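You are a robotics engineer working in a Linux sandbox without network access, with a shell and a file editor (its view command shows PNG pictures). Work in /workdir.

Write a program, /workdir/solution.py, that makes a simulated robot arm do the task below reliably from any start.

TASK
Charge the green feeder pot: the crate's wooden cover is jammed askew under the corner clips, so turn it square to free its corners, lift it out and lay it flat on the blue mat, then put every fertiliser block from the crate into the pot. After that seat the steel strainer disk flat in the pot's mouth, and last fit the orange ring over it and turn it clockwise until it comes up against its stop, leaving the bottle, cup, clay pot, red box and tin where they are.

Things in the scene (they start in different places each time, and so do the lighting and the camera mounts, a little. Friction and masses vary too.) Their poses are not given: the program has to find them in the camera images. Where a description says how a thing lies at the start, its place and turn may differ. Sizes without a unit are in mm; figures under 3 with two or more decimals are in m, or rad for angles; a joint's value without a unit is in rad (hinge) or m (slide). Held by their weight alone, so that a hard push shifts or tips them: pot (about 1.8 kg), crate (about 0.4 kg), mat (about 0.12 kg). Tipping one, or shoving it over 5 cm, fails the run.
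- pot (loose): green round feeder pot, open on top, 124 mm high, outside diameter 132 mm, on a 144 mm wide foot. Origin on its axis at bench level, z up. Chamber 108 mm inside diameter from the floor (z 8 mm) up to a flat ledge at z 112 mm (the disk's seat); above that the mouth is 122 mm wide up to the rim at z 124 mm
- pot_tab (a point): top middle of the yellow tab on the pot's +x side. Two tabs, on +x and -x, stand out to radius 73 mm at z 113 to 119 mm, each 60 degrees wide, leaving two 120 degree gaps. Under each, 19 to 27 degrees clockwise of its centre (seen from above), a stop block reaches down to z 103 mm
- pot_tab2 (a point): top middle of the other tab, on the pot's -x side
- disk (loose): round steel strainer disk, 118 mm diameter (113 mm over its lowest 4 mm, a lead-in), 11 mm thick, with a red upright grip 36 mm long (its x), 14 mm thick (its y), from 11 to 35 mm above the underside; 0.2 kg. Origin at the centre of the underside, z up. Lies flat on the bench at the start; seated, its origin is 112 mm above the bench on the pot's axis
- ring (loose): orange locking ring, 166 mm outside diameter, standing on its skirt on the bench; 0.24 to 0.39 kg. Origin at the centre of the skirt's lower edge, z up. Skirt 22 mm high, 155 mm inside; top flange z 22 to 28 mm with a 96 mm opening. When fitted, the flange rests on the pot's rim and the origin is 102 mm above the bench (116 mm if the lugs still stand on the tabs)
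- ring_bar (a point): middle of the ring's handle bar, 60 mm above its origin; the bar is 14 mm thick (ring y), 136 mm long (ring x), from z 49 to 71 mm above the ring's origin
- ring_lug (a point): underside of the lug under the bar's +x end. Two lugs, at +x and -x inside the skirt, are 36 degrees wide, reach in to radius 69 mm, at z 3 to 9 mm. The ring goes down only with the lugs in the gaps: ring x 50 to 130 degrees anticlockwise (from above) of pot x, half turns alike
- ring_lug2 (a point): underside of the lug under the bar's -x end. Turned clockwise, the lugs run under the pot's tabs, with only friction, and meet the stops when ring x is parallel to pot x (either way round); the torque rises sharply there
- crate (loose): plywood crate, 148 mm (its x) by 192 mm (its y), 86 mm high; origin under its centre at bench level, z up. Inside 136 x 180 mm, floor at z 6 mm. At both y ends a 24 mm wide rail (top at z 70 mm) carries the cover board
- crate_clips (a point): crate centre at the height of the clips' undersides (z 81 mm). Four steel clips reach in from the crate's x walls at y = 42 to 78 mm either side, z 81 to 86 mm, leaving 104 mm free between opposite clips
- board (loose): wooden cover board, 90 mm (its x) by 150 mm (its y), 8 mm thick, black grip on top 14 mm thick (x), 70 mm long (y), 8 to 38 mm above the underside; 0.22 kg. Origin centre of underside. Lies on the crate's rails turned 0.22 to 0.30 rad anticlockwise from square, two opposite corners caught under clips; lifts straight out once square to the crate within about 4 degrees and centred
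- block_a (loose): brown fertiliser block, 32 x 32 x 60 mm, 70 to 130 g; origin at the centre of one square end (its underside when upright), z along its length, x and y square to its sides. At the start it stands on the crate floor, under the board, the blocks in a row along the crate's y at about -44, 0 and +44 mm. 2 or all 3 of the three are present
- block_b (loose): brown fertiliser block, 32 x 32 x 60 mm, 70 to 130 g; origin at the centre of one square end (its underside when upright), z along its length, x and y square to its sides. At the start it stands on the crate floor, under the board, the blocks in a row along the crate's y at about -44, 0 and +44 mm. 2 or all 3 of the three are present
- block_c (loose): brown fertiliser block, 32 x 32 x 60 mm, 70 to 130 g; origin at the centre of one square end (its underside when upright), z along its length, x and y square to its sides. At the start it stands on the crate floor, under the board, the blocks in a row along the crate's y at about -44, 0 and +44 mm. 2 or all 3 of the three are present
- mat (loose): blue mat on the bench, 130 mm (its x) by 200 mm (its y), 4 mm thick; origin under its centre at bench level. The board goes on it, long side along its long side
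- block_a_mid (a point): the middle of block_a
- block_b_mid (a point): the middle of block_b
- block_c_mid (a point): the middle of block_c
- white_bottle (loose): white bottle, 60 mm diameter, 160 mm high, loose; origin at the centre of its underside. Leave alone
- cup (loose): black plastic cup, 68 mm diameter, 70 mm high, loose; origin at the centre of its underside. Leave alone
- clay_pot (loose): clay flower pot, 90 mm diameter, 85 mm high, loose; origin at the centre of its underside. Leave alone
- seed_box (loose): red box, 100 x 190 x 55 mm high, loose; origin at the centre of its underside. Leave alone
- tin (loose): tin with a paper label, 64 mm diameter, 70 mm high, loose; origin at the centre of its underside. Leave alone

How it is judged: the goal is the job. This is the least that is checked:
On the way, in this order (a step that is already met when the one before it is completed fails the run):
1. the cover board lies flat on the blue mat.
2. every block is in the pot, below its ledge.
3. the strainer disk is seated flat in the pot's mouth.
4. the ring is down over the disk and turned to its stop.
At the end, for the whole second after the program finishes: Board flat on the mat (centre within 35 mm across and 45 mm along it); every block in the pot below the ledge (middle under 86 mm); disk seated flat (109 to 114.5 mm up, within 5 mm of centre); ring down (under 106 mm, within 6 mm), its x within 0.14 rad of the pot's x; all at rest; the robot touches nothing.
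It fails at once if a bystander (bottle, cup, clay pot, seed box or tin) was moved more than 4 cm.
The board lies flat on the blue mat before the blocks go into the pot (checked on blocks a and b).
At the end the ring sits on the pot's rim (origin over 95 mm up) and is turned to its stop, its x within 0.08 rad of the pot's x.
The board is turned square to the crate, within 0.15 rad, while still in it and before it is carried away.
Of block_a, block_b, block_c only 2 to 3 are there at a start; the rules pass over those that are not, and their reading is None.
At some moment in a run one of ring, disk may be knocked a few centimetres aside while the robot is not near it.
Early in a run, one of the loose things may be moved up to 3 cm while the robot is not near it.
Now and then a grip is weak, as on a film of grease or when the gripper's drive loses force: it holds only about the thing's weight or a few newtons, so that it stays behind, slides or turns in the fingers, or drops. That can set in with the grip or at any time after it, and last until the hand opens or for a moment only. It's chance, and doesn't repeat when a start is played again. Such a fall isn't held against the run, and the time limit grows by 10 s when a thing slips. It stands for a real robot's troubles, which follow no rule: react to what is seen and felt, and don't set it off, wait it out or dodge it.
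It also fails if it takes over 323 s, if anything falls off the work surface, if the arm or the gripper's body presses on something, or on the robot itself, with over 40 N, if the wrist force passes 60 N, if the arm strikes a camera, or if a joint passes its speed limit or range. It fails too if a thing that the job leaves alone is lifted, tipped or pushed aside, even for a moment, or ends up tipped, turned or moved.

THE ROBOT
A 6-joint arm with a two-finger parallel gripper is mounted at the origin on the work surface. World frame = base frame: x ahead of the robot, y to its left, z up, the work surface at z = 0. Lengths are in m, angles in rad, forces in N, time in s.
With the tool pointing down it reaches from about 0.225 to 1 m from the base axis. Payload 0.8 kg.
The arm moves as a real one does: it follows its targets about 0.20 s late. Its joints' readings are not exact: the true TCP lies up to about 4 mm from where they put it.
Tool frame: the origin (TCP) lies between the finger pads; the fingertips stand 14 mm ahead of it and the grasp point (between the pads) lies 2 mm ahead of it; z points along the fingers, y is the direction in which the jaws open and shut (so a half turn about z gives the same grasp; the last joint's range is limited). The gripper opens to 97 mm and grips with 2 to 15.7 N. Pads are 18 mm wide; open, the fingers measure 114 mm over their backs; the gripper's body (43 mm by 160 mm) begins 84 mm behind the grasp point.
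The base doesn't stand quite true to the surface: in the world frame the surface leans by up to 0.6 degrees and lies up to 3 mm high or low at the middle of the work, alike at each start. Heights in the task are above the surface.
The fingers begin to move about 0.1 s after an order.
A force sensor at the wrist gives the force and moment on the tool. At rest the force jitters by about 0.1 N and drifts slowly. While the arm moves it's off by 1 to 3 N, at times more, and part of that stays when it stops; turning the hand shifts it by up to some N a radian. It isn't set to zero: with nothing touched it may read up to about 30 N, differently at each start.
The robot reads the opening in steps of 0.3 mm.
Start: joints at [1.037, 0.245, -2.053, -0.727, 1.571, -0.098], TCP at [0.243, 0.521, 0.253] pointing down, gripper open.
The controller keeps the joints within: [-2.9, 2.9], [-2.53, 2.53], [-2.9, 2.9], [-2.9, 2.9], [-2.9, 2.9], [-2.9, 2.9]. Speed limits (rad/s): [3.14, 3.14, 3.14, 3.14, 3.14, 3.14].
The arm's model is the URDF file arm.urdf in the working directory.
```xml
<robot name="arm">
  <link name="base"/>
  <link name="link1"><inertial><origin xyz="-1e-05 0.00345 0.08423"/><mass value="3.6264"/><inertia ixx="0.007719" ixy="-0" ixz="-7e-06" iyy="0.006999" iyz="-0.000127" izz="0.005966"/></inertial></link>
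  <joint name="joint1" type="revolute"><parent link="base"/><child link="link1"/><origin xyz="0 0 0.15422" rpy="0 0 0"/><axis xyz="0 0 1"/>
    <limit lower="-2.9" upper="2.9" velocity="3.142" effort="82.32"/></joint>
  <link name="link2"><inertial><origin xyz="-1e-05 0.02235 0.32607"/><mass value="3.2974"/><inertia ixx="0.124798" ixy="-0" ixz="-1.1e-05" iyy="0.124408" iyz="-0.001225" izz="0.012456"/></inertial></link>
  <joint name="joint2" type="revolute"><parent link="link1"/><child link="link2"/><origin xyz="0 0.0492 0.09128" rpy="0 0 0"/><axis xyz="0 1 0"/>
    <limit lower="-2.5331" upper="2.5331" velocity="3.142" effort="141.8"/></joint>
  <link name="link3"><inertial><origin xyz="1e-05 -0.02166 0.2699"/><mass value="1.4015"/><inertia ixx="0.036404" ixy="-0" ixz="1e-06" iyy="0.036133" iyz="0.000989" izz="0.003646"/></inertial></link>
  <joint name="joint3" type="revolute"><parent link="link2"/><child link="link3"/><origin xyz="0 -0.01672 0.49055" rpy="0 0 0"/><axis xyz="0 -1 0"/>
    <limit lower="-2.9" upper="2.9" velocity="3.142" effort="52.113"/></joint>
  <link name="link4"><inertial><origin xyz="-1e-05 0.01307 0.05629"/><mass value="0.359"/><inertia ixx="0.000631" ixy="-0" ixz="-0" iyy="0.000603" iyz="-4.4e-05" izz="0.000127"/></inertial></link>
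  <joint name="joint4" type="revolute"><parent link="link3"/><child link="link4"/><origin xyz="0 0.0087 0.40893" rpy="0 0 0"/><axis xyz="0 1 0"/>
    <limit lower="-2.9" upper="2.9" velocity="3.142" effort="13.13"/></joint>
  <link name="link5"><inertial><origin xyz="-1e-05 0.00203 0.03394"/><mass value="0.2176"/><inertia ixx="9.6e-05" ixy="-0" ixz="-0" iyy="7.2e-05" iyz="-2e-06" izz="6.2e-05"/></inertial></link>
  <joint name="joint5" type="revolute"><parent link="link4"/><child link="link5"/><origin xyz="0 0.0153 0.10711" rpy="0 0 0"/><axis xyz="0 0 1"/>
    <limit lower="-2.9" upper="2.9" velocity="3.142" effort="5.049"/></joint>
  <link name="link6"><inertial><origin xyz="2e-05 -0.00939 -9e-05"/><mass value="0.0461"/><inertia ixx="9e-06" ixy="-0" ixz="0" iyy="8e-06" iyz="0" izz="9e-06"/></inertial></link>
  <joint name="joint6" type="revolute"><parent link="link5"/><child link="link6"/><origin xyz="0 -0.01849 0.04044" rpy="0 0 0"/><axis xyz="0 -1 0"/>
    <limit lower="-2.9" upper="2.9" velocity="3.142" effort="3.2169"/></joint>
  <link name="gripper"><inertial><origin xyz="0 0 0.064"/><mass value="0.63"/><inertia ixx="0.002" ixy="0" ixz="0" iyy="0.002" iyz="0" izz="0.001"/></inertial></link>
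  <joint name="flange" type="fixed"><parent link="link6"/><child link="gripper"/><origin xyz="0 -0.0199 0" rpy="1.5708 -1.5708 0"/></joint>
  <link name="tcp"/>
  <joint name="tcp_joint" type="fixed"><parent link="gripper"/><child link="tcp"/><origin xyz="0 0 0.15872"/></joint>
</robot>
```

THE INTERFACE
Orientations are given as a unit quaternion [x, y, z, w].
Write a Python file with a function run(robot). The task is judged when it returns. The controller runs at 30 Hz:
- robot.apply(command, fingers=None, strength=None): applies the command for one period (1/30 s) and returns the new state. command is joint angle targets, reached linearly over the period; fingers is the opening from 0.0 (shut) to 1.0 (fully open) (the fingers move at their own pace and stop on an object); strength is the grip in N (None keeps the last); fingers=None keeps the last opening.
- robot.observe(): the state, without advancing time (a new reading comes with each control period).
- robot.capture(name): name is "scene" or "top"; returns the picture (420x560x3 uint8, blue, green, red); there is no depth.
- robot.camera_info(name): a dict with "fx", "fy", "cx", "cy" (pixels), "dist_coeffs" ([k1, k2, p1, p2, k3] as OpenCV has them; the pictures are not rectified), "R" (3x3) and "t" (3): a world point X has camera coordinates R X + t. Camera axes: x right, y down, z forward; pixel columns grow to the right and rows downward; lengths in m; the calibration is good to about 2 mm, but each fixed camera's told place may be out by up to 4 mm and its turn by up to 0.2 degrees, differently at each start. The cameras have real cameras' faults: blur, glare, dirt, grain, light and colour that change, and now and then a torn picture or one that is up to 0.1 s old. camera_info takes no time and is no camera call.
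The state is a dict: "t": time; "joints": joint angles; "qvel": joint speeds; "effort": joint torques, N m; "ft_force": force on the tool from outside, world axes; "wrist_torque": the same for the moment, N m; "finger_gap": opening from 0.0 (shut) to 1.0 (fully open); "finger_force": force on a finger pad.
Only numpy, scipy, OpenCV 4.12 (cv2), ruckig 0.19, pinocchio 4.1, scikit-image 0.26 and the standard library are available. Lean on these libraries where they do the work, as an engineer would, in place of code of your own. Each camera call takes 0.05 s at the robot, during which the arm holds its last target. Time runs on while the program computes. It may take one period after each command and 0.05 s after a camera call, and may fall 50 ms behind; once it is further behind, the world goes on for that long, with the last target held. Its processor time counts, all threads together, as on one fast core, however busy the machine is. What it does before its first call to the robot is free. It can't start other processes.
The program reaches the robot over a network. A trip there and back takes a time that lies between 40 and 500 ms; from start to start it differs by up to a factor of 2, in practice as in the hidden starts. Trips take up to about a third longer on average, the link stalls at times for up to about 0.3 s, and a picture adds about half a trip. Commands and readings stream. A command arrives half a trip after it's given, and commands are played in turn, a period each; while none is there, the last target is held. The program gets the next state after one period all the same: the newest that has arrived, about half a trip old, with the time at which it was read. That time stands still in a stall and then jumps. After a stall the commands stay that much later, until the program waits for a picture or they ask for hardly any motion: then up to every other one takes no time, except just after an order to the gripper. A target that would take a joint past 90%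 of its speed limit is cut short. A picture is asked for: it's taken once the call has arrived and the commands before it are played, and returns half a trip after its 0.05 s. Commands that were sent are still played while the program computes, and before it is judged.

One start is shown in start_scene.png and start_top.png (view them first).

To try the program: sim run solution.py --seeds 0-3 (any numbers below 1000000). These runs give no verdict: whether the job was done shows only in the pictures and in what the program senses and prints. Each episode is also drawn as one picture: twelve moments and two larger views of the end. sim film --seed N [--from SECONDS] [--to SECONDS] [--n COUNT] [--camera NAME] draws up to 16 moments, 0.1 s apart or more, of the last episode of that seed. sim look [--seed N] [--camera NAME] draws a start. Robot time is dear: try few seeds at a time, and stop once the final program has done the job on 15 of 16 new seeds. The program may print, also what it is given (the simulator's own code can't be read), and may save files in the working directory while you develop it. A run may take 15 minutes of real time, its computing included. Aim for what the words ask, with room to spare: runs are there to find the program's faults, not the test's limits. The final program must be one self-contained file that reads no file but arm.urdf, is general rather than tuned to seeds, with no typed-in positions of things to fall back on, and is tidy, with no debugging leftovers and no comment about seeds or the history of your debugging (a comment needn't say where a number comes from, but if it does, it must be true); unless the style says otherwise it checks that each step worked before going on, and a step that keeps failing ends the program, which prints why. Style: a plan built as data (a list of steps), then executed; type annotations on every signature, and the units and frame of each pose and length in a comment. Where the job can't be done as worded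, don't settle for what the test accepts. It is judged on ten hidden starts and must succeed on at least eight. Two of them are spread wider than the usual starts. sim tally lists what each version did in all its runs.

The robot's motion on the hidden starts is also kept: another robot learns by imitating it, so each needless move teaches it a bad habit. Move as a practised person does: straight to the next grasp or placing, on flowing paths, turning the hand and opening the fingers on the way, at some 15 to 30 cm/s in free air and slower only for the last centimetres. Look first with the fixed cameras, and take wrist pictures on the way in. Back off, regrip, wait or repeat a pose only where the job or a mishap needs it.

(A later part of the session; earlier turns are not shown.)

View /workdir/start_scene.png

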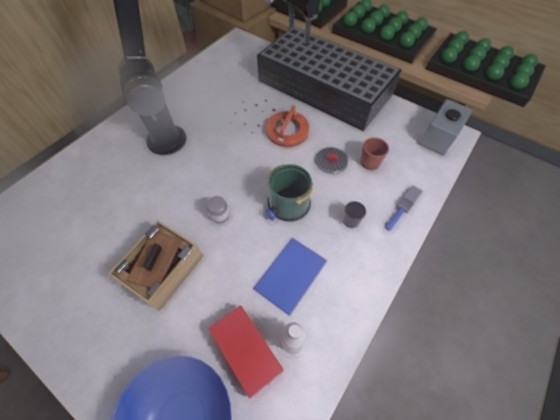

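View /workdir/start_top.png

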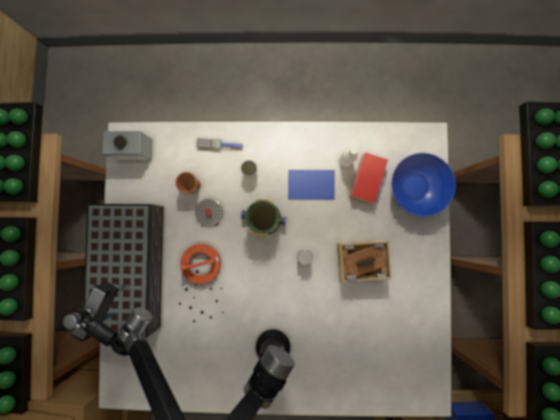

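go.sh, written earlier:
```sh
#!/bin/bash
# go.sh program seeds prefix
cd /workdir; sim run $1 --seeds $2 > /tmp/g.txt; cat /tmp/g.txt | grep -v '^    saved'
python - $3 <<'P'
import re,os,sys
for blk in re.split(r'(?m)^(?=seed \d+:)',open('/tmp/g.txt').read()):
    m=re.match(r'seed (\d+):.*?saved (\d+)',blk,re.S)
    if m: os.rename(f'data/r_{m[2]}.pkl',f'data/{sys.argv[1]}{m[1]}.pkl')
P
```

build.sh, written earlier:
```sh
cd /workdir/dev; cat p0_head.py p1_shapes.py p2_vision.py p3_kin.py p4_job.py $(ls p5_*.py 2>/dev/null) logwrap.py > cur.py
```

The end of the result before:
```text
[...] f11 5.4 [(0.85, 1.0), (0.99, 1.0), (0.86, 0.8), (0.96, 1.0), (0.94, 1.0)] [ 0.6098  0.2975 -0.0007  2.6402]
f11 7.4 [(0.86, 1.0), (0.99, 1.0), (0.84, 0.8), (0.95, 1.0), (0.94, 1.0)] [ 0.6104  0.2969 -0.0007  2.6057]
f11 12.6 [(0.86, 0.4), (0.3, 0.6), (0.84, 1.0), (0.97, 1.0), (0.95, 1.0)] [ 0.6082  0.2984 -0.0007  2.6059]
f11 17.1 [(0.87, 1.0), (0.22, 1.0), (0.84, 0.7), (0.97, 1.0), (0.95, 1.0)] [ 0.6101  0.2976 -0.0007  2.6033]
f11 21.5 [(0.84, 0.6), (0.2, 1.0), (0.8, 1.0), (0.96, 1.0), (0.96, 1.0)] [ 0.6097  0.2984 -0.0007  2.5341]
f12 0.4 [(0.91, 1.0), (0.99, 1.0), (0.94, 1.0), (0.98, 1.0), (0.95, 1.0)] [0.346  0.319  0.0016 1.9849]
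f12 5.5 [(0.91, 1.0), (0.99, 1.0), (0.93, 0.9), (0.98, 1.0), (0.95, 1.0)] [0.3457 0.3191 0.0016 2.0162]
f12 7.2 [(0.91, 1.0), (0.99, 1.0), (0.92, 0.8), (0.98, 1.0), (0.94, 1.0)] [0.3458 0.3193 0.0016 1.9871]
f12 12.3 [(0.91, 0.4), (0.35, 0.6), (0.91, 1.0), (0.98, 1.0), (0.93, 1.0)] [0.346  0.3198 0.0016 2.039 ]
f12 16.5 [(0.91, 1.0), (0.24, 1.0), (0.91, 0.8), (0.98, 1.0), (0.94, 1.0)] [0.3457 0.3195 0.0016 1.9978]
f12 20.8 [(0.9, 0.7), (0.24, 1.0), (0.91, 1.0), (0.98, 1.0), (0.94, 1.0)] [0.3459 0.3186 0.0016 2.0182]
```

```bash
cd /workdir; sh dev/build.sh; dev/go.sh dev/cur.py 9-12 f | grep -v -E '^ *[0-9.]+ (crate|mat|hand|pot|took|hues) '
```

```text
seed 9: ran (54.98 s, 2.13 s of it while the program computed)
  peaks (forces smoothed over 0.04 s; joint_speed as a share of its limit): {'wrist_N': 20.42, 'joint_speed': 0.36}
  printed:
    0.72 board 0.9544 [0.4175, -0.384, 0.0682, 0.3325, 0.004, 0.0085]
    0.97 ring 0.8884 [0.4484, 0.2954, 0.0006, 0.4002, 0.004, 0.0085]
    1.11 disk 0.8463 [0.6702, 0.2503, -0.0014, 1.7286, 0.004, 0.0085]
    5.78 board 0.963 [0.4159, -0.3861, 0.0682, 0.3247, 0.004, 0.0085]
    11.90 board 0.9535 [0.6069, -0.1867, 0.001, 0.006, -0.0152, -0.0615]
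    30.36 disk 0.8322 [0.6679, 0.2495, -0.0014, 1.7058, 0.004, 0.0085]
    32.92 disk 0.8119 [0.6679, 0.2492, -0.0014, 1.6983, 0.004, 0.0085]
    37.28 any [0.4672, -2.2803, 6.6778, 0.0, 0.0, 0.0]
    37.35 lev [0.0, 0.0405, 0.0, 0.0, 0.0, 0.0] [0.0401, -0.0052] raw [3.6204, 0.2608] [0.0497, -0.0065]
    39.25 contact 0.007 [-1.3845, -1.3341, 5.4134] [-0.0066, 0.2679, 0.0278]
    39.2 s, seat the disk: the disk caught on the pot
    40.67 any [0.6149, -1.0621, 5.0996, 0.0, 0.0, 0.0]
    40.73 lev [0.9637, -1.8577, 5.87, 0.0, 0.0, 0.0] [-1.9355, -0.6693] raw [4.6272, -0.7605] [0.3458, -0.0129]
    42.36 contact 0.0114 [-2.6684, -5.2505, 7.4311] [-0.804, 0.5631, 0.0348]
    42.4 s, seat the disk: the disk caught on the pot
    43.67 any [0.6163, -1.4925, 2.1008, 0.0, 0.0, 0.0]
    43.73 lev [0.0981, -0.2898, 0.0, 0.0, 0.0, 0.0] [-0.2999, -0.0604] raw [9.0105, 2.5577] [-0.374, -0.0753]
    45.47 contact 0.0083 [-4.2745, -1.9798, 5.6001] [-0.5521, 0.8361, 0.0381]
    45.5 s, seat the disk: the disk caught on the pot
    46.84 any [1.6693, -4.3028, 9.5636, 0.0, 0.0, 0.0]
    46.91 lev [2.345, -5.7288, 9.689, 0.0, 0.0, 0.0] [-5.9325, -1.5112] raw [7.8363, 0.9432] [-0.2968, -0.0222]
    48.18 contact 0.0247 [-4.0542, -5.321, 9.9967] [-0.8067, 0.516, 0.0133]
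    48.2 s, seat the disk: the disk caught on the pot
    49.48 any [0.0489, 0.0386, 1.0352, 0.0, 0.0, 0.0]
    49.52 lev [0.1078, 0.0346, 0.0, 0.0, 0.0, 0.0] [0.0206, -0.1113] raw [5.3593, -2.2965] [0.0259, -0.1395]
    50.87 contact 0.0164 [-8.171, -2.2418, 18.5856] [-0.4067, 1.4579, 0.0038]
    50.9 s, seat the disk: the disk caught on the pot
    52.21 any [0.2818, -0.5728, 0.8593, 0.0, 0.0, 0.0]
    52.27 lev [0.1588, -0.1993, 0.0, 0.0, 0.0, 0.0] [-0.2179, -0.1321] raw [5.9033, -0.7934] [-0.2726, -0.165]
    53.53 contact 0.0176 [-8.5318, -1.5947, 17.2755] [-0.2354, 1.4388, -0.0009]
    53.5 s, seat the disk: the disk caught on the pot
    Stopped: could not seat the disk: the disk caught on the pot.
seed 10: stopped at 173.22 s: the program stopped with an error, or used up its computing time (173.22 s, 19.14 s of it while the program computed)
  peaks (forces smoothed over 0.04 s; joint_speed as a share of its limit): {'wrist_N': 27.35, 'joint_speed': 0.52}
  printed:
    0.62 board 0.9751 [0.5308, -0.3184, 0.0675, 0.4138, 0.004, 0.0085]
    0.81 ring 0.965 [0.3804, 0.3209, 0.0014, 0.3947, 0.004, 0.0085]
    0.86 disk 0.914 [0.5742, 0.3029, -0.0003, 2.6642, 0.004, 0.0085]
    5.54 board 0.9735 [0.5315, -0.3188, 0.0675, 0.4022, 0.004, 0.0085]
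    11.67 board 0.9577 [0.7036, -0.1515, -0.0011, 0.0274, -0.0277, -0.0107]
    28.35 disk 0.9184 [0.5737, 0.3002, -0.0003, 2.6599, 0.004, 0.0085]
    31.32 disk 0.8661 [0.5741, 0.2978, -0.0003, 2.6482, 0.004, 0.0085]
    35.98 any [-1.2015, -1.643, 3.3552, 0.0, 0.0, 0.0]
    36.07 lev [-2.1045, -0.416, 0.0, 0.0, 0.0, 0.0] [1.6406, 1.3821] raw [1.9139, -0.4943] [2.2908, 1.8222]
    38.98 rel 0.723 [2.4561, -1.0367]
    39.17 ring 0.9732 [0.4217, 0.3114, 0.0014, 0.3946, 0.004, 0.0085]
    41.58 ring 0.964 [0.4225, 0.3102, 0.001, 0.4083, 0.004, 0.0085]
    46.55 any [-1.3547, -2.1158, 1.3173, 0.0, -0.4841, -23.0387]
    46.62 lev [-2.3484, -1.4961, 0.0, 0.0, 0.0, 0.0] [-2.6243, 0.9307] raw [-3.3321, 1.2946] [-2.6049, 0.8662]
    53.15 stop at 0.0 -0.1789
    53.79 ring 0.9639 [0.5474, 0.0136, 0.1022, -0.5363, 0.0085, -0.0053]
    53.79 rel [-1.2947, 1.3768, 103.5175, -3329.1638, -8.9062, 11.4633] -0.1876
    53.8 s, turn the ring to its stop: the ring is not at its stop
    59.27 ring 0.9679 [0.5479, 0.0128, 0.104, 2.5921, 0.0047, -0.006]
    59.27 ring 0.9668 [0.5469, 0.0138, 0.1007, 2.5912, 0.004, 0.0085]
    59.27 ring 0.9669 [0.5469, 0.0139, 0.1007, 2.5922, 0.004, 0.0085]
    61.48 ring 0.9571 [0.547, 0.0138, 0.1007, 2.5948, 0.004, 0.0085]
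    66.23 any [-0.0439, -1.0719, 1.8803, 0.0, 12.0875, -31.318]
    66.30 lev [-0.9998, -0.6218, 0.0, 0.0, 0.0, 0.0] [1.1054, -0.4053] raw [1.4596, -0.4112] [1.0264, -0.5075]
    69.09 contact 0.0026 [-1.9523, 0.269, 9.6701] [0.044, 0.5706, 0.0088]
    69.7 s, lower the ring over it: the ring has shifted in the fingers
    76.58 ring 0.9679 [0.5488, 0.0145, 0.1044, 0.9019, 0.013, -0.0058]
    76.58 ring 0.9663 [0.5479, 0.0155, 0.1007, 0.9105, 0.004, 0.0085]
    76.63 ring 0.9663 [0.5478, 0.0156, 0.1007, 0.9096, 0.004, 0.0085]
    78.84 ring 0.9609 [0.5479, 0.0153, 0.1007, 0.9049, 0.004, 0.0085]
    84.35 stop at 0.0 -0.1759
    85.05 ring 0.9621 [0.549, 0.0148, 0.1012, -0.539, 0.0067, -0.002]
    85.05 rel [-2.4341, -0.3279, 102.5067, -3331.8415, -6.1056, 8.9721] -0.1903
    85.0 s, turn the ring to its stop: the ring is not at its stop
    90.87 ring 0.9666 [0.55, 0.0128, 0.1058, 2.5897, -0.0015, -0.0046]
    90.87 ring 0.9659 [0.5488, 0.0146, 0.1007, 2.5929, 0.004, 0.0085]
    90.92 ring 0.9662 [0.5488, 0.0147, 0.1007, 2.5937, 0.004, 0.0085]
    93.12 ring 0.9597 [0.5489, 0.0146, 0.1007, 2.5998, 0.004, 0.0085]
    97.87 any [-0.0107, -1.2966, 2.0405, 0.0, 4.8904, -28.5455]
    97.87 lev [-1.0637, -0.6404, 0.0, 0.0, 0.0, 0.0] [1.1594, -0.4441] raw [1.6431, -0.3] [1.0056, -0.6631]
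    104.46 stop at 0.0 -0.177
    105.10 ring 0.9618 [0.5467, 0.0147, 0.1008, 2.6132, 0.013, 0.0004]
    105.10 rel [-0.3175, 0.5344, 102.0406, -179.6319, -11.2007, 4.5041] -0.1797
    105.1 s, turn the ring to its stop: the ring is not at its stop
    110.99 ring 0.9671 [0.5474, 0.0133, 0.1035, 2.5962, 0.0014, -0.0006]
    110.99 ring 0.9662 [0.5467, 0.0142, 0.1007, 2.597, 0.004, 0.0085]
    111.05 ring 0.9663 [0.5467, 0.0143, 0.1007, 2.5973, 0.004, 0.0085]
    113.25 ring 0.9608 [0.5467, 0.0142, 0.1007, 2.6022, 0.004, 0.0085]
    118.03 any [0.0836, -1.6969, -5.8008, 0.0, 5.0472, -47.9441]
    118.14 lev [0.0412, -1.8932, -5.8866, 0.0, 9.3653, -46.3972] [1.4445, 1.2636] raw [2.9246, -0.4193] [3.1411, 4.1592]
    120.75 contact 0.0052 [-1.0038, 0.3576, 16.6821] [0.1186, 0.1859, 0.0604]
    121.4 s, lower the ring over it: the ring has shifted in the fingers
    127.78 ring 0.967 [0.5495, 0.0164, 0.1052, 0.8883, 0.0147, -0.0082]
    127.78 ring 0.9664 [0.5485, 0.0176, 0.1007, 0.8993, 0.004, 0.0085]
    127.86 ring 0.9663 [0.5485, 0.0176, 0.1007, 0.9018, 0.004, 0.0085]
    130.12 ring 0.9607 [0.5485, 0.0175, 0.1007, 0.8961, 0.004, 0.0085]
    135.81 stop at 0.0 -0.1781
    136.45 ring 0.9616 [0.5494, 0.017, 0.1011, -0.5383, 0.0119, 0.0022]
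    136.45 rel [-1.9936, -2.5501, 102.4069, -3331.1549, -9.5689, 3.2315] -0.1896
    136.4 s, turn the ring to its stop: the ring is not at its stop
    142.62 ring 0.9677 [0.55, 0.0156, 0.1045, 2.5933, 0.0051, 0.0002]
    142.62 ring 0.9666 [0.549, 0.0167, 0.1007, 2.5952, 0.004, 0.0085]
    142.67 ring 0.9668 [0.5491, 0.0167, 0.1007, 2.5963, 0.004, 0.0085]
    144.85 ring Traceback (most recent call last):
      File "/workdir/dev/cur.py", line 1845, in run
        k=int(abs(L.d['info']['top']['t'][0])*1e7); _pickle.dump(L.d,open(f'data/r_{k}.pkl','wb')); print('saved',k)
                                                    ~~~~~~~~~~~~^^^^^^^^^^^^^^^^^^^^^^^^^^^^^^^^^^
    OSError: [Errno 27] File too large
    0.9595 [0.5492, 0.0167, 0.1007, 2.6013, 0.004, 0.0085]
    149.56 any [-0.0171, -1.817, 1.7168, 0.0, 7.859, -31.1881]
    149.62 lev [-1.0799, -1.3426, 0.0, 0.0, 0.0, 0.0] [1.7228, -0.0224] raw [2.8481, 0.5812] [1.1641, -0.6243]
    156.14 stop at 0.0 -0.1643
    156.85 ring 0.9635 [0.5471, 0.0146, 0.1011, 2.6083, 0.0143, 0.0015]
    156.85 rel [-0.6562, 0.4848, 102.3871, -184.4845, -12.0846, 3.0597] -0.1845
    156.8 s, turn the ring to its stop: the ring is not at its stop
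    162.64 ring 0.9681 [0.5477, 0.0136, 0.1032, 2.5952, 0.0036, -0.0016]
    162.64 ring 0.9664 [0.5471, 0.0143, 0.1007, 2.595, 0.004, 0.0085]
    162.70 ring 0.9666 [0.547, 0.0144, 0.1007, 2.5955, 0.004, 0.0085]
    164.93 ring 0.9619 [0.547, 0.0142, 0.1007, 2.6021, 0.004, 0.0085]
    169.68 any [-0.1869, -1.0946, 1.977, 0.0, 12.0505, -30.1594]
    169.68 lev [-0.9944, -0.6562, 0.0, 0.0, 0.0, 0.0] [1.1292, -0.3797] raw [1.4999, -0.5092] [1.0405, -0.3979]
    172.51 contact 0.0027 [-1.8932, 0.175, 10.4724] [-0.0046, 0.5419, 0.0069]
    173.2 s, lower the ring over it: the ring has shifted in the fingers
    Stopped: could not lower the ring over it: the ring has shifted in the fingers.
seed 11: ran (137.07 s, 1.63 s of it while the program computed)
  peaks (forces smoothed over 0.04 s; joint_speed as a share of its limit): {'wrist_N': 17.81, 'joint_speed': 0.47}
  printed:
    0.77 board 0.9034 [0.3899, -0.3273, 0.0687, 2.8058, 0.004, 0.0085]
    1.00 ring 0.9662 [0.4006, 0.3582, 0.0013, 0.7488, 0.004, 0.0085]
    1.10 disk 0.9631 [0.6078, 0.2975, -0.0007, 2.6083, 0.004, 0.0085]
    5.66 board 0.9543 [0.3927, -0.3238, 0.0686, 2.8121, 0.004, 0.0085]
    12.44 board 0.945 [0.7095, -0.0331, -0.0015, 3.2155, -0.0033, 0.0439]
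    29.36 disk 0.8978 [0.662, 0.3096, -0.0007, 2.4845, 0.004, 0.0085]
    32.50 disk 0.9013 [0.6618, 0.3108, -0.0011, 2.6511, 0.004, 0.0085]
    37.48 any [-3.3022, 3.5747, -6.2598, 0.0, 0.0, 0.0]
    37.60 lev [-4.2962, 4.5461, -5.6953, 0.0, 0.0, 0.0] [5.9922, -1.6156] raw [1.0906, 0.9456] [2.3295, -0.0296]
    39.99 contact 0.0013 [-5.3291, 2.4283, 8.6203] [0.4627, 0.7775, 0.0202]
    40.68 rel 0.8193 [-1.2167, -0.5763]
    45.43 felt 0.115
    56.47 any [-0.9243, 1.6068, -6.5588, 0.0, 0.0, 0.0]
    56.47 lev [0.619, 0.2269, -8.4817, 0.0, 0.0, 0.0] [-0.4918, -0.5281] raw [-2.3598, 2.9658] [0.3044, -0.0195]
    59.21 rel 0.7299 [-0.3311, 2.7873]
    63.58 felt 0.1161
    74.58 any [0.987, -0.6289, -7.6459, 0.0, 0.0, 0.0]
    74.61 lev [0.9293, 0.0753, -8.819, 0.0, 0.0, 0.0] [-0.8382, -0.5623] raw [-1.147, 1.6902] [3.2408, -0.7558]
    77.36 rel 0.75 [0.8213, 2.2956]
    81.80 felt 0.1165
    92.78 any [-0.1288, 0.8663, -9.1756, 0.0, 0.0, 0.0]
    92.78 lev [-0.1224, 1.1003, -9.291, 0.0, 0.0, 0.0] [0.5908, -0.8819] raw [-1.0548, 2.2975] [-0.0953, 0.3515]
    95.53 rel 0.7476 [1.4672, 1.9793]
    99.62 felt 0.1176
    110.63 any [-0.7865, 1.0671, -8.7846, 0.0, 0.0, 0.0]
    110.63 lev [-0.9001, 1.3984, -8.9282, 0.0, 0.0, 0.0] [1.4118, -0.7242] raw [-1.6273, 2.2409] [-3.5798, 1.8207]
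    113.39 rel 0.7464 [3.5638, 2.8213]
    117.33 felt 0.1185
    128.17 any [-0.4466, 1.1403, -8.9008, 0.0, 0.0, 0.0]
    128.30 lev [0.2833, -0.0142, -4.6355, 0.0, 0.0, 0.0] [-0.2956, -0.1425] raw [-3.0688, 4.2947] [-2.0575, 1.3365]
    130.57 contact 0.0022 [-4.3821, -3.0615, 7.0589] [-0.4983, 0.8259, 0.0669]
    131.19 rel 0.7546 [3.723, 2.2037]
    135.08 felt 0.1188
    Stopped: could not seat the disk: its check keeps failing.
seed 12: ran (108.48 s, 1.27 s of it while the program computed)
  peaks (forces smoothed over 0.04 s; joint_speed as a share of its limit): {'wrist_N': 15.05, 'joint_speed': 0.67}
  printed:
    0.69 board 0.9756 [0.3787, -0.3696, 0.0686, 0.1908, 0.004, 0.0085]
    0.88 ring 0.9818 [0.5375, 0.2741, -0.0001, 0.4624, 0.004, 0.0085]
    0.99 disk 0.9457 [0.3475, 0.3184, 0.0016, 2.0081, 0.004, 0.0085]
    5.63 board 0.9771 [0.3786, -0.3701, 0.0686, 0.1948, 0.004, 0.0085]
    12.38 board 0.968 [0.6559, -0.0764, 0.0006, 0.0859, -0.0732, -0.0342]
    25.0 s, put the blocks into the pot: the grip is weak
    44.84 disk 0.9441 [0.3466, 0.3189, 0.0016, 2.0028, 0.004, 0.0085]
    48.16 disk 0.9323 [0.348, 0.3149, 0.0016, 1.9924, 0.004, 0.0085]
    53.21 any [-3.1894, 1.8261, -7.3188, 0.0, 0.0, 0.0]
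    53.21 lev [-5.0803, 3.0464, -9.0053, 0.0, 0.0, 0.0] [4.7582, 3.3841] raw [-4.4147, 0.2015] [-0.138, 1.3773]
    55.48 contact 0.0022 [-1.9969, 0.2369, 8.2309] [-0.0279, 0.1154, -0.0081]
    56.15 rel 0.8873 [-0.9442, 0.6207]
    60.38 felt 0.1168
    71.36 any [-1.2531, 0.4925, 1.0241, 0.0, 0.0, 0.0]
    71.42 lev [-1.5692, 0.667, 0.0, 0.0, 0.0, 0.0] [1.2387, 1.1716] raw [-2.7182, 2.0859] [1.5699, 1.448]
    73.08 contact 0.0091 [-5.9196, -3.5462, 5.8723] [-0.5455, 0.8993, -0.0076]
    73.1 s, seat the disk: the disk caught on the pot
    74.45 any [0.0409, 0.4412, 1.9509, 0.0, 0.0, 0.0]
    74.45 lev [-0.3233, 0.2694, 0.0, 0.0, 0.0, 0.0] [0.3761, 0.1887] raw [-3.773, -1.9475] [0.9555, 0.5189]
    76.22 contact 0.0064 [-5.7274, -0.0763, 6.0605] [-0.03, 0.9812, -0.042]
    76.2 s, seat the disk: the disk caught on the pot
    77.78 any [0.4531, -0.3958, 3.3901, 0.0, 0.0, 0.0]
    77.78 lev [-0.1999, 0.1848, 0.0, 0.0, 0.0, 0.0] [0.2492, 0.1094] raw [-3.2056, -1.3899] [0.3123, 0.1376]
    79.71 contact 0.0066 [-7.135, 0.5163, 8.9209] [0.005, 1.1992, -0.0406]
    79.7 s, seat the disk: the disk caught on the pot
    81.08 any [-0.9095, 0.9139, -2.113, 0.0, 0.0, 0.0]
    81.12 lev [-0.1155, 0.1738, 0.0, 0.0, 0.0, 0.0] [0.2055, 0.0364] raw [-3.7263, -1.8574] [0.2569, 0.0459]
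    83.28 contact 0.0049 [-7.22, 3.7243, 13.4333] [0.697, 1.0933, -0.0495]
    83.92 rel 0.8366 [8.2227, 0.0098]
    88.40 felt 0.1158
    99.47 any [-5.319, 3.3358, -10.4828, 0.0, 0.0, 0.0]
    99.53 lev [-7.2534, 4.8893, -10.4604, 0.0, 0.0, 0.0] [7.307, 4.6214] raw [-4.3498, 0.5406] [1.3435, 1.891]
    101.78 contact 0.0024 [-4.1654, -2.9894, 6.3964] [-0.3089, 0.6813, 0.0514]
    102.48 rel 0.7936 [6.9451, 0.0211]
    106.56 felt 0.1177
    Stopped: could not seat the disk: the disk caught on the pot.
seed 9 drawn, picture: /workdir/pics/film_65_9.png
seed 10 drawn, picture: /workdir/pics/film_65_10.png
seed 11 drawn, picture: /workdir/pics/film_65_11.png
seed 12 drawn, picture: /workdir/pics/film_65_12.png
4 run
```

```bash
cd /workdir; ls -la data/r_* ; rm -f data/r_*; cat dev/t9.py dev/shots.py; sim film --seed 10 --from 46 --to 57 --n 6 --camera top; python dev/t9.py f9 36.5 40.2 2
```

```text
-rw-r--r-- 1 agent agent 67108864 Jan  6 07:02 data/r_102656.pkl
exec(open('/workdir/dev/vt.py').read())
d=pickle.load(open(f'/workdir/data/{sys.argv[1]}.pkl','rb'));L=d['log'];a,b=float(sys.argv[2]),float(sys.argv[3]);w0=None
for q,f,o in L[::int(sys.argv[4]) if len(sys.argv)>4 else 1]:
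    if a<o['t']<b:
        w=np.r_[o['ft_force'],o['wrist_torque']]
        if w0 is None:w0=w
        c=hand_pose(q,0);p=hand_pose(o['joints'],0)
        print('%.2f'%o['t'],(c[:4]*1e3).round(1),(p*1e3).round(1),(w-w0)[:3].round(1),(w-w0)[3:].round(2),'%.1f %.1f'%(o['finger_gap']*97,o['finger_force']))
exec(open('/workdir/dev/vt.py').read())
ims=[]
for a in sys.argv[1:]:
    f,idx=a.split(':');d=pickle.load(open(f'/workdir/data/{f}.pkl','rb'))
    for i in map(int,idx.split(',')):
        c,im,st=d['shots'][i];v,h=runviews(d,i);uv=proj(d['info'][c],np.r_[h[:2],max(h[2]-.03,0)])
        im=(v.image*200).clip(0,255).astype(np.uint8)
        o=cv2.resize(cv2.getRectSubPix(im,(120,120),tuple(map(float,uv))),None,fx=4,fy=4,interpolation=cv2.INTER_CUBIC);cv2.putText(o,f'{f} {i} {st["t"]:.1f}',(5,20),0,.7,(0,0,255),2);ims.append(o)
ims+=[ims[0]*0]*(-len(ims)%4)
cv2.imwrite('/tmp/a.png',np.vstack([np.hstack(ims[i:i+4]) for i in range(0,len(ims),4)]))
picture: /workdir/pics/part_2_10.png
36.67 [ 610.    79.5  180.2 1698.5] [ 611.2   84.2  186.3 1700.1    4.7    6.6] [0. 0. 0.] [0. 0. 0.] 13.9 15.7
36.73 [ 610.    79.5  180.2 1698.5] [ 610.9   82.3  185.7 1699.8    4.7    4.5] [ 0.4 -0.   0.5] [ 0.02  0.   -0.01] 13.9 15.7
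37.38 [ 610.    79.5  180.2 1698.5] [ 610.1   79.5  180.3 1698.5    4.1    8.9] [0.5 0.2 1. ] [ 0.02 -0.01 -0.01] 13.9 15.7
37.45 [ 610.    79.4  180.  1698.5] [ 610.1   79.5  180.3 1698.5    4.1    9. ] [0.4 0.2 1.1] [ 0.03  0.01 -0.01] 13.9 15.7
37.52 [ 610.1   79.2  179.1 1698.5] [ 610.    79.5  180.3 1698.5    4.1    9. ] [0.6 0.2 0.9] [ 0.03  0.   -0.01] 13.9 15.7
37.58 [ 610.1   78.6  177.2 1698.5] [ 610.    79.5  180.2 1698.5    4.1    9. ] [0.5 0.2 0.8] [ 0.03 -0.   -0.01] 13.9 15.7
37.65 [ 610.2   77.8  174.2 1698.5] [ 610.    79.5  180.2 1698.5    4.1    9. ] [0.7 0.3 1. ] [ 0.02 -0.01 -0.01] 13.9 15.7
37.71 [ 610.3   76.7  170.6 1698.5] [ 610.1   79.4  180.1 1698.5    4.1    8.8] [0.7 0.4 1.1] [ 0.03 -0.   -0.01] 13.9 15.7
37.78 [ 610.5   75.7  166.9 1698.5] [ 610.2   79.2  179.5 1698.6    4.1    8.5] [0.7 0.3 0.9] [ 0.04 -0.   -0.01] 13.9 15.7
37.85 [ 610.6   74.7  163.4 1698.5] [ 610.3   78.9  178.3 1698.6    4.1    8.3] [0.9 0.3 0.8] [ 0.04  0.   -0.  ] 13.9 15.7
37.91 [ 610.7   74.   160.3 1698.5] [ 610.3   78.4  176.6 1698.7    4.2    8.2] [0.4 0.3 1.2] [ 0.04 -0.   -0.01] 13.9 15.7
37.98 [ 610.7   73.6  157.9 1698.5] [ 610.4   77.6  173.9 1698.6    4.1    8.3] [ 1.1 -0.1  1.2] [ 0.03 -0.   -0.  ] 13.9 15.7
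38.04 [ 610.7   73.5  156.  1698.5] [ 610.4   76.7  170.5 1698.6    4.2    8.8] [0.9 0.1 0.7] [ 0.02 -0.01 -0.03] 13.9 15.7
38.12 [ 610.7   73.5  154.3 1698.5] [ 610.4   75.7  166.5 1698.5    4.1    9.4] [ 0.5 -0.1  0.5] [ 0.03 -0.01  0.  ] 13.9 15.7
38.18 [ 610.7   73.5  152.7 1698.5] [ 610.4   74.8  163.2 1698.4    4.1    9.8] [0.5 0.7 0.6] [ 0.03 -0.01 -0.02] 13.9 15.7
38.24 [ 610.7   73.5  151.3 1698.5] [ 610.5   74.3  160.6 1698.3    4.1   10. ] [0.7 0.2 0.5] [ 0.03 -0.01 -0.01] 13.9 15.7
38.32 [ 610.7   73.5  150.2 1698.5] [ 610.6   73.8  157.9 1698.3    4.2    9.9] [0.7 0.1 0.7] [ 0.02 -0.    0.01] 13.9 15.7
38.37 [ 610.7   73.5  149.4 1698.5] [ 610.6   73.7  156.5 1698.3    4.2    9.7] [0.6 0.2 0.7] [ 0.04 -0.01 -0.01] 13.9 15.7
38.45 [ 610.7   73.5  148.7 1698.5] [ 610.7   73.6  154.3 1698.4    4.2    9.4] [0.5 0.3 0.5] [ 0.03 -0.   -0.01] 13.9 15.7
38.50 [ 610.7   73.5  148.1 1698.5] [ 610.7   73.5  153.2 1698.5    4.2    9.3] [0.4 0.1 0.7] [ 0.03 -0.01 -0.01] 13.9 15.7
38.58 [ 610.7   73.5  147.5 1698.5] [ 610.7   73.5  151.7 1698.5    4.2    9.2] [ 0.8 -0.2  0.5] [ 0.04 -0.01 -0.  ] 13.9 15.7
38.63 [ 610.7   73.5  146.9 1698.5] [ 610.7   73.5  150.7 1698.6    3.9    9.2] [ 0.7 -0.   0.7] [ 0.01 -0.   -0.01] 13.9 15.7
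38.72 [ 610.7   73.5  146.2 1698.5] [ 610.7   73.5  149.6 1698.6    3.8    9.1] [ 0.6 -0.2  0.6] [ 0.03 -0.01 -0.01] 13.9 15.7
38.78 [ 610.7   73.5  145.6 1698.5] [ 610.8   73.5  148.8 1698.6    3.8    9. ] [ 0.6 -0.1  0.9] [ 0.03 -0.01 -0.01] 13.9 15.7
38.85 [ 610.7   73.5  145.  1698.5] [ 610.8   73.5  148.2 1698.6    3.8    9. ] [0.7 0.3 0.8] [ 0.03 -0.01  0.01] 13.9 15.7
38.92 [ 610.7   73.5  144.4 1698.5] [ 610.8   73.5  147.6 1698.6    3.8    8.9] [0.6 0.2 0.7] [ 0.03 -0.01 -0.02] 13.9 15.7
38.98 [ 610.7   73.5  143.7 1698.5] [ 611.    73.5  147.2 1698.6    3.9    8.1] [-0.   0.1  3. ] [0.11 0.1  0.02] 13.9 15.7
39.04 [ 611.    73.5  147.2 1698.6] [ 611.3   73.5  147.1 1698.6    4.     7. ] [-0.1 -0.1  4.4] [0.14 0.17 0.01] 13.9 15.7
39.12 [ 611.    73.5  147.2 1698.6] [ 611.6   73.5  146.8 1698.6    4.     5.9] [-0.1 -0.3  5.8] [0.14 0.2  0.03] 13.9 15.7
39.18 [ 611.    73.5  147.2 1698.6] [ 611.8   73.4  146.4 1698.6    3.8    5.6] [-1.  -1.5  6.5] [-0.04  0.31  0.01] 13.9 15.7
39.25 [ 611.    73.5  147.2 1698.6] [ 611.8   73.3  146.1 1698.4    4.     5.8] [-1.1 -1.1  6.6] [0.07 0.28 0.02] 13.9 15.7
39.32 [ 611.    73.5  147.6 1698.6] [ 611.8   73.3  146.1 1698.3    4.     5.8] [-1.4 -0.5  6.6] [0.1  0.28 0.03] 13.9 15.7
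39.38 [ 611.    73.5  149.8 1698.6] [ 611.8   73.3  146.1 1698.3    4.     5.8] [-1.2 -0.8  6.4] [0.13 0.27 0.03] 13.9 15.7
39.45 [ 611.    73.3  155.4 1698.6] [ 611.7   73.3  146.  1698.3    4.     6.5] [ 0.5 -0.7  6.7] [ 0.1  -0.07 -0.01] 13.9 15.7
39.51 [ 611.1   72.4  163.7 1698.6] [ 611.6   73.3  146.  1698.2    3.9    7.1] [ 1.5 -0.8  6.7] [ 0.05 -0.22 -0.04] 13.9 15.7
39.58 [ 611.2   70.9  172.1 1698.6] [ 611.4   73.2  145.8 1698.2    3.7    8.3] [ 3.1 -1.5  7. ] [-0.04 -0.58 -0.05] 13.9 15.7
39.64 [ 611.3   69.3  177.7 1698.5] [ 610.9   73.1  145.8 1698.     3.2   10.5] [ 6.5 -2.2  5.2] [-0.15 -1.21 -0.12] 13.9 15.7
39.72 [ 611.4   68.1  179.9 1698.5] [ 608.4   72.8  146.9 1698.3    2.2   19.6] [ 4.  -1.4 -0.9] [-0.4  -0.71 -0.04] 13.9 15.7
39.78 [ 611.4   67.6  180.2 1698.5] [ 606.7   72.   151.2 1698.1    2.    23.4] [ 0.5  0.1 -0.2] [ 0.2   0.04 -0.01] 13.9 15.7
39.85 [ 611.5   67.5  180.2 1698.5] [ 605.3   71.5  157.6 1699.     2.4   26. ] [-0.1  0.2  0. ] [ 0.05  0.04 -0.01] 13.9 15.7
39.92 [ 611.5   67.5  180.2 1698.5] [ 606.8   70.6  166.  1699.2    2.6   20.2] [ 0.7 -0.1  0.8] [ 0.03 -0.02 -0.01] 13.9 15.7
39.98 [ 611.5   67.5  180.2 1698.5] [ 608.8   69.5  172.9 1699.1    3.2   14.2] [0.9 0.1 1.7] [ 0.04 -0.04 -0.01] 13.9 15.7
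40.05 [ 611.5   67.5  180.2 1698.5] [ 610.    68.6  176.8 1698.9    3.4   11.1] [0.6 0.2 0.8] [ 0.03 -0.02 -0.01] 13.9 15.7
40.12 [ 611.5   67.5  180.2 1698.5] [ 610.4   68.1  178.4 1698.7    3.6   10.7] [ 0.4 -0.3  1. ] [ 0.03 -0.02  0.01] 13.9 15.7
```

View /workdir/pics/part_2_10.png

```bash
cd /workdir; python - <<'E'
import pickle
for f in ('f9','f11','f12'):
    d=pickle.load(open(f'data/{f}.pkl','rb'));print(f,[(i,round(s['t'],1)) for i,(c,_,s) in enumerate(d['shots']) if c=='scene'])
E
python dev/t9.py f11 38.5 46 3
```

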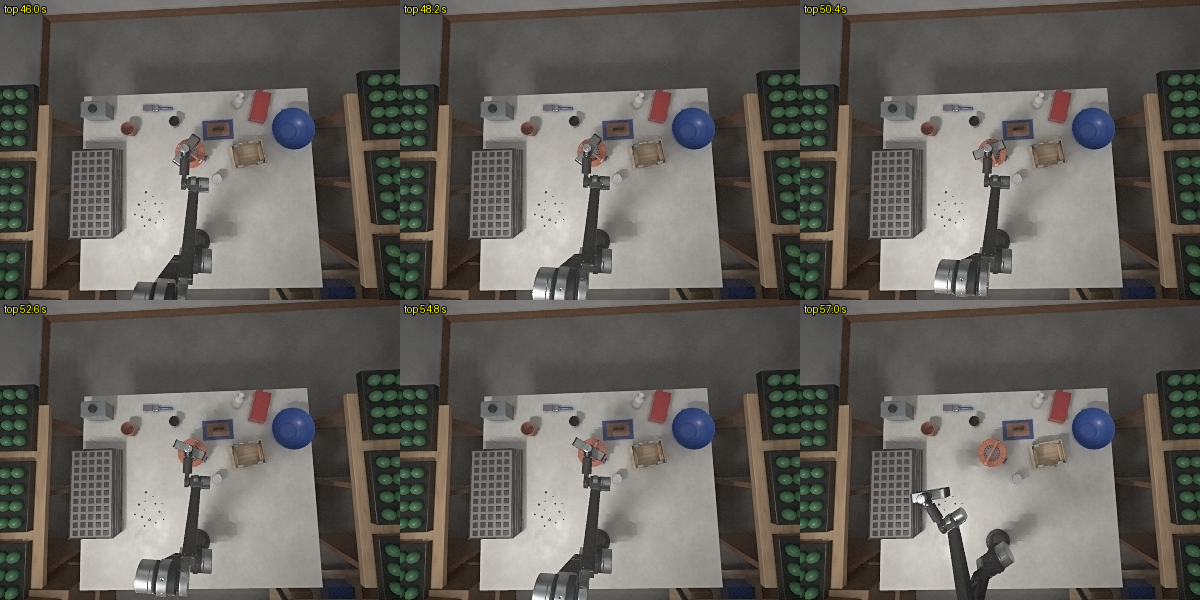

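```text
f9 [(1, 0.4), (3, 5.7), (5, 7.4), (7, 11.9), (9, 15.5), (11, 20.3), (13, 25.0), (15, 30.2), (17, 32.8), (19, 34.5), (21, 37.3), (23, 40.6), (25, 43.7), (27, 46.8), (29, 49.5), (31, 52.2)]
f11 [(1, 0.4), (3, 5.6), (5, 7.3), (7, 12.4), (9, 16.9), (11, 21.2), (13, 24.9), (15, 29.3), (17, 32.4), (19, 34.1), (21, 37.5), (23, 40.6), (25, 47.0), (27, 55.1), (29, 56.5), (31, 59.2), (33, 65.2), (35, 73.2), (37, 74.6), (39, 77.4), (41, 83.4), (43, 91.4), (45, 92.8), (47, 95.5), (49, 101.3), (51, 109.2), (53, 110.6), (55, 113.4), (57, 118.8), (59, 126.8), (61, 128.2), (63, 131.2)]
f12 [(1, 0.4), (3, 5.6), (5, 7.3), (7, 12.3), (9, 16.5), (11, 20.8), (13, 24.8), (15, 28.3), (17, 31.9), (19, 36.2), (21, 40.3), (23, 44.8), (25, 48.2), (27, 49.9), (29, 53.2), (31, 56.1), (33, 62.0), (35, 69.9), (37, 71.4), (39, 74.5), (41, 77.8), (43, 81.1), (45, 83.9), (47, 90.0), (49, 98.0), (51, 99.5), (53, 102.5)]
38.52 [ 481.5  -19.1  156.8 -553.3] [ 481.1  -18.3  164.8 -553.7    3.9    9.6] [0. 0. 0.] [0. 0. 0.] 14.2 15.4
38.62 [ 481.5  -19.1  155.6 -553.3] [ 481.3  -18.9  161.9 -553.6    3.9    9.4] [ 0.1 -0.3  0.2] [-0.    0.02 -0.  ] 14.2 15.4
38.73 [ 481.5  -19.1  154.7 -553.3] [ 481.4  -19.1  159.6 -553.4    3.9    9.2] [-0.5 -0.5  0.1] [-0.    0.02  0.02] 14.2 15.4
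38.83 [ 481.5  -19.1  153.8 -553.3] [ 481.4  -19.1  157.5 -553.3    3.9    9.1] [-0.2  0.   0.4] [0.01 0.02 0.  ] 14.2 15.4
38.91 [ 481.5  -19.1  152.9 -553.3] [ 481.5  -19.1  156.4 -553.2    3.9    9.1] [-0.3 -0.2  0.2] [ 0.    0.01 -0.  ] 14.2 15.4
39.02 [ 481.5  -19.1  151.9 -553.3] [ 481.5  -19.1  155.2 -553.2    3.8    8.9] [-0.2 -0.3  0.2] [0.01 0.02 0.01] 14.2 15.4
39.12 [ 481.5  -19.1  151.  -553.3] [ 481.5  -19.1  154.3 -553.2    3.8    8.8] [-0.1 -0.4  0.6] [-0.    0.02  0.01] 14.2 15.4
39.23 [ 481.5  -19.1  149.9 -553.3] [ 481.5  -19.1  153.3 -553.2    3.8    8.7] [-0.  -0.2  0.3] [0.01 0.02 0.01] 14.2 15.4
39.33 [ 481.5  -19.1  148.4 -553.3] [ 481.5  -19.1  152.3 -553.3    3.8    8.8] [-0.   0.1  0.5] [0.02 0.02 0.01] 14.2 15.4
39.42 [ 481.5  -19.1  147.3 -553.3] [ 481.5  -19.2  151.5 -553.3    3.8    8.8] [-0.4 -0.3  0.2] [-0.    0.02  0.02] 14.2 15.4
39.43 [ 481.5  -19.1  146.8 -553.3] [ 481.5  -19.2  151.3 -553.3    3.8    8.8] [-0.5 -0.   0.2] [0.01 0.02 0.  ] 14.2 15.4
39.62 [ 481.5  -19.1  146.8 -553.3] [ 481.5  -19.2  149.  -553.3    3.8    8.9] [-0.2 -0.2  0.5] [-0.01  0.03  0.02] 14.2 15.4
39.73 [ 481.5  -19.1  146.8 -553.3] [ 481.7  -19.2  148.1 -553.3    3.8    8.3] [-1.6  0.1  3.1] [0.08 0.18 0.  ] 14.2 15.4
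39.83 [ 481.7  -19.2  148.1 -553.3] [ 481.7  -19.1  147.8 -552.9    4.     7.6] [-3.8  1.9  6.5] [0.33 0.53 0.06] 14.2 15.5
39.92 [ 481.7  -19.2  148.1 -553.3] [ 481.7  -19.   147.7 -552.9    4.1    7.2] [-5.9  2.5  9.3] [0.48 0.84 0.03] 14.2 15.5
40.02 [ 481.7  -19.2  148.1 -553.3] [ 481.7  -19.   147.6 -552.9    4.1    7.1] [-5.8  2.5  9.4] [0.5  0.83 0.04] 14.2 15.5
40.13 [ 481.7  -19.2  148.1 -553.3] [ 481.7  -19.   147.7 -552.9    4.1    7.1] [-5.8  2.5  9.2] [0.48 0.83 0.05] 14.2 15.5
40.80 [ 481.7  -19.2  149.3 -553.3] [ 481.1  -19.1  147.2 -553.     4.1   10.2] [-0.3 -0.3  2.2] [0.02 0.02 0.  ] 54.0 0.0
40.89 [ 481.3  -18.8  156.2 -553.3] [ 481.   -19.1  147.1 -553.     4.1   10.4] [-0.1 -0.3  2.3] [-0.    0.02 -0.03] 54.0 0.0
40.99 [ 479.9  -17.3  167.1 -553.3] [ 480.9  -19.1  147.1 -553.     4.2   10.9] [-0.1 -0.   2.3] [0.01 0.01 0.02] 54.0 0.0
41.10 [ 478.3  -15.5  174.  -553.3] [ 479.7  -18.9  146.9 -553.     5.    16.2] [ 0.1 -0.3  2.1] [ 0.01  0.   -0.  ] 54.0 0.0
41.20 [ 477.6  -14.8  175.2 -553.3] [ 477.9  -18.6  151.4 -553.     5.5   19.2] [-0.1 -0.1  1.7] [0.02 0.03 0.01] 54.0 0.0
41.31 [ 477.5  -14.7  175.2 -553.3] [ 478.3  -18.7  162.1 -555.2    4.6   13.8] [-0.2 -0.4  2.9] [ 0.02  0.02 -0.  ] 54.0 0.0
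41.40 [ 477.5  -14.7  175.2 -553.3] [ 478.4  -18.5  170.1 -557.4    3.8    8.5] [-0.2 -0.5  2.2] [0.   0.02 0.01] 54.0 0.0
41.49 [ 477.5  -14.7  175.2 -553.3] [ 478.   -17.6  173.7 -557.2    3.5    7. ] [-0.4 -0.3  2.1] [0.01 0.01 0.01] 54.0 0.0
41.60 [ 477.5  -14.7  175.2 -553.3] [ 477.4  -16.4  174.7 -555.9    3.7    8.2] [-0.2 -0.4  2.2] [0.02 0.02 0.  ] 46.9 0.0
41.71 [ 477.5  -14.7  175.2 -553.3] [ 477.3  -15.6  174.7 -554.7    3.8    9.2] [-0.3 -0.4  2.1] [0.   0.02 0.02] 31.8 0.0
41.80 [ 477.5  -14.7  175.2 -553.3] [ 477.3  -15.2  174.8 -554.     3.8    9.3] [-0.4 -0.3  1.9] [0.   0.02 0.02] 18.2 0.0
41.90 [ 477.5  -14.7  175.2 -553.3] [ 477.4  -15.   174.9 -553.6    3.8    9.2] [-0.3 -0.3  2.1] [0.01 0.01 0.01] 5.2 0.0
41.99 [ 477.5  -14.7  175.1 -553.3] [ 477.5  -14.8  175.  -553.3    3.8    9. ] [-0.3 -0.3  2.2] [0.01 0.02 0.02] 2.5 0.0
42.10 [ 477.5  -14.7  174.9 -553.3] [ 477.5  -14.8  175.1 -553.2    3.7    8.8] [-0.3 -0.1  2.2] [0.01 0.02 0.  ] 2.2 0.0
42.20 [ 477.5  -14.7  174.5 -553.3] [ 477.5  -14.8  175.1 -553.2    3.7    8.7] [-0.2 -0.3  2.1] [0.02 0.01 0.01] 2.2 0.0
42.29 [ 477.5  -14.7  174.  -553.3] [ 477.5  -14.7  175.1 -553.2    3.7    8.7] [-0.2 -0.4  2.4] [0.   0.02 0.01] 1.9 0.0
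42.39 [ 477.5  -14.7  173.5 -553.3] [ 477.5  -14.7  175.1 -553.2    3.7    8.7] [-0.2 -0.3  2.3] [0.01 0.02 0.02] 1.9 0.0
42.51 [ 477.5  -14.7  173.  -553.3] [ 477.5  -14.7  175.1 -553.2    3.7    8.7] [-0.1 -0.2  2.3] [0.01 0.01 0.  ] 1.9 0.0
42.58 [ 477.5  -14.7  172.5 -553.3] [ 477.5  -14.8  175.1 -553.2    3.7    8.5] [-0.4 -0.3  2.2] [0.02 0.02 0.  ] 1.9 0.0
42.70 [ 477.5  -14.7  172.  -553.3] [ 478.2  -14.8  175.6 -553.2    3.2    5.4] [-0.6 -0.   2.2] [0.02 0.02 0.02] 1.9 0.0
42.81 [ 477.5  -14.7  171.5 -553.3] [ 478.6  -14.9  176.  -553.2    2.9    3. ] [-0.2 -0.4  2.1] [ 0.01  0.02 -0.  ] 1.9 0.0
42.90 [ 477.5  -14.7  171.  -553.3] [ 479.   -15.   175.9 -553.2    2.7    1.9] [-0.2 -0.3  2.4] [0.02 0.03 0.01] 1.9 0.0
43.00 [ 477.5  -14.7  170.5 -553.3] [ 479.1  -15.   174.7 -553.2    2.9    3. ] [-0.7 -0.4  2.2] [0.01 0.03 0.01] 1.9 0.0
43.10 [ 477.5  -14.7  170.  -553.3] [ 479.3  -15.   173.6 -553.2    3.     4. ] [-0.3 -0.4  2.1] [0.   0.03 0.01] 1.9 0.0
43.20 [ 477.5  -14.7  169.5 -553.3] [ 479.5  -15.1  172.9 -553.2    3.1    4.4] [-0.5 -0.6  1.7] [ 0.02  0.03 -0.  ] 1.9 0.0
43.30 [ 477.5  -14.7  169.  -553.3] [ 479.5  -15.   172.2 -553.2    3.5    4.6] [-0.3 -0.2  2.2] [0.   0.01 0.01] 1.9 0.0
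43.40 [ 477.5  -14.7  168.5 -553.3] [ 478.6  -14.8  171.  -553.2    3.8    6.5] [-0.5 -0.6  2.2] [0.   0.04 0.  ] 1.9 0.0
43.49 [ 477.5  -14.7  168.  -553.3] [ 478.1  -14.8  170.1 -553.2    3.9    7.5] [-0.  -0.6  1.9] [ 0.01  0.02 -0.01] 1.9 0.0
43.60 [ 477.5  -14.7  167.5 -553.3] [ 477.9  -14.7  169.4 -553.2    4.     7.9] [-0.5 -0.8  2.2] [0.01 0.02 0.  ] 1.9 0.0
43.70 [ 477.5  -14.7  167.  -553.3] [ 477.7  -14.7  168.8 -553.2    4.     8.2] [-0.3 -0.7  2.1] [0.01 0.03 0.  ] 1.9 0.0
43.81 [ 477.5  -14.7  166.5 -553.3] [ 477.6  -14.7  168.2 -553.2    4.1    8.3] [-0.5 -0.4  2.1] [0.01 0.02 0.01] 1.9 0.0
43.89 [ 477.5  -14.7  166.  -553.3] [ 477.6  -14.7  167.8 -553.2    4.1    8.4] [-0.4 -0.   2.3] [0.01 0.02 0.01] 1.9 0.0
44.00 [ 477.5  -14.7  165.5 -553.3] [ 477.6  -14.7  167.2 -553.2    4.1    8.4] [-0.5 -0.3  2. ] [0.01 0.02 0.  ] 1.9 0.0
44.10 [ 477.5  -14.7  165.  -553.3] [ 477.6  -14.7  166.7 -553.2    4.1    8.5] [-0.1 -0.3  2.1] [0.02 0.01 0.01] 1.9 0.0
44.21 [ 477.5  -14.7  164.5 -553.3] [ 477.6  -14.7  166.2 -553.2    4.1    8.5] [-0.2 -0.4  2.1] [0.01 0.02 0.01] 1.9 0.0
44.31 [ 477.5  -14.7  164.  -553.3] [ 477.6  -14.7  165.7 -553.2    4.1    8.5] [-0.4 -0.7  2.7] [-0.    0.02  0.01] 1.9 0.0
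44.40 [ 477.5  -14.7  163.5 -553.3] [ 477.6  -14.7  165.2 -553.2    4.1    8.5] [-0.5 -0.3  2.4] [0.01 0.02 0.01] 1.9 0.0
44.50 [ 477.5  -14.7  163.  -553.3] [ 477.6  -14.7  164.7 -553.2    4.1    8.5] [-0.7 -0.5  2. ] [0.01 0.03 0.01] 1.9 0.0
44.60 [ 477.5  -14.7  162.5 -553.3] [ 477.5  -14.7  164.2 -553.2    4.1    8.5] [-0.6 -0.2  2.5] [0.01 0.02 0.01] 1.9 0.0
44.69 [ 477.5  -14.7  162.  -553.3] [ 477.6  -14.7  163.8 -553.2    4.1    8.5] [-0.4 -0.4  2.3] [0.01 0.02 0.01] 1.9 0.0
44.69 [ 477.5  -14.7  161.5 -553.3] [ 477.6  -14.7  163.8 -553.2    4.1    8.5] [-0.4 -0.4  2.3] [0.01 0.02 0.01] 1.9 0.0
44.89 [ 477.5  -14.7  161.  -553.3] [ 477.5  -14.7  162.8 -553.2    4.1    8.5] [-0.1 -0.4  1.9] [0.01 0.03 0.  ] 1.9 0.0
45.00 [ 477.5  -14.7  160.5 -553.3] [ 477.5  -14.7  162.4 -553.2    4.1    8.6] [-0.3 -0.7  1.9] [ 0.01  0.02 -0.  ] 1.9 0.0
45.10 [ 477.5  -14.7  160.  -553.3] [ 477.6  -14.7  162.2 -553.2    4.1    8.4] [-0.1 -0.5  2. ] [0.02 0.03 0.01] 1.9 0.0
45.18 [ 477.5  -14.7  159.5 -553.3] [ 477.6  -14.7  161.9 -553.2    4.1    8.4] [-0.5 -0.6  2. ] [ 0.01  0.02 -0.01] 1.9 0.0
45.29 [ 477.5  -14.7  159.  -553.3] [ 477.6  -14.7  161.4 -553.2    4.1    8.5] [-0.4 -0.3  2.1] [ 0.03  0.03 -0.  ] 1.9 0.0
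45.40 [ 477.6  -14.7  159.9 -553.3] [ 477.7  -14.7  161.1 -553.2    3.9    7.7] [-2.9 -0.1  6.1] [ 0.05  0.49 -0.01] 1.9 2.3
45.50 [ 477.7  -14.7  161.3 -553.2] [ 477.8  -14.7  160.9 -553.2    3.8    6.9] [-4.9  0.   9.5] [ 0.1   0.88 -0.02] 2.2 4.1
45.60 [ 477.6  -14.7  163.8 -553.2] [ 477.9  -14.7  160.8 -553.2    3.6    6.1] [-7.2  0.3 13.1] [ 0.13  1.29 -0.03] 2.2 5.9
45.69 [ 477.6  -14.7  169.1 -553.3] [ 477.9  -14.8  160.7 -553.2    3.4    5.2] [-9.3  0.6 16.5] [ 0.16  1.68 -0.03] 2.2 7.7
45.80 [ 477.6  -14.7  173.8 -553.3] [ 477.9  -14.8  160.6 -553.6    3.4    5. ] [-9.8  0.6 16.8] [ 0.17  1.7  -0.04] 2.2 7.9
45.88 [ 477.5  -14.7  175.1 -553.3] [ 477.9  -14.8  160.6 -553.6    3.4    5.2] [-9.   0.5 17.4] [ 0.15  1.56 -0.04] 2.2 8.1
45.99 [ 477.5  -14.7  175.6 -553.3] [ 477.3  -14.6  160.7 -553.6    4.1    8.5] [ 4.4 -0.8  6.7] [-0.11 -0.86  0.04] 1.9 2.1
```

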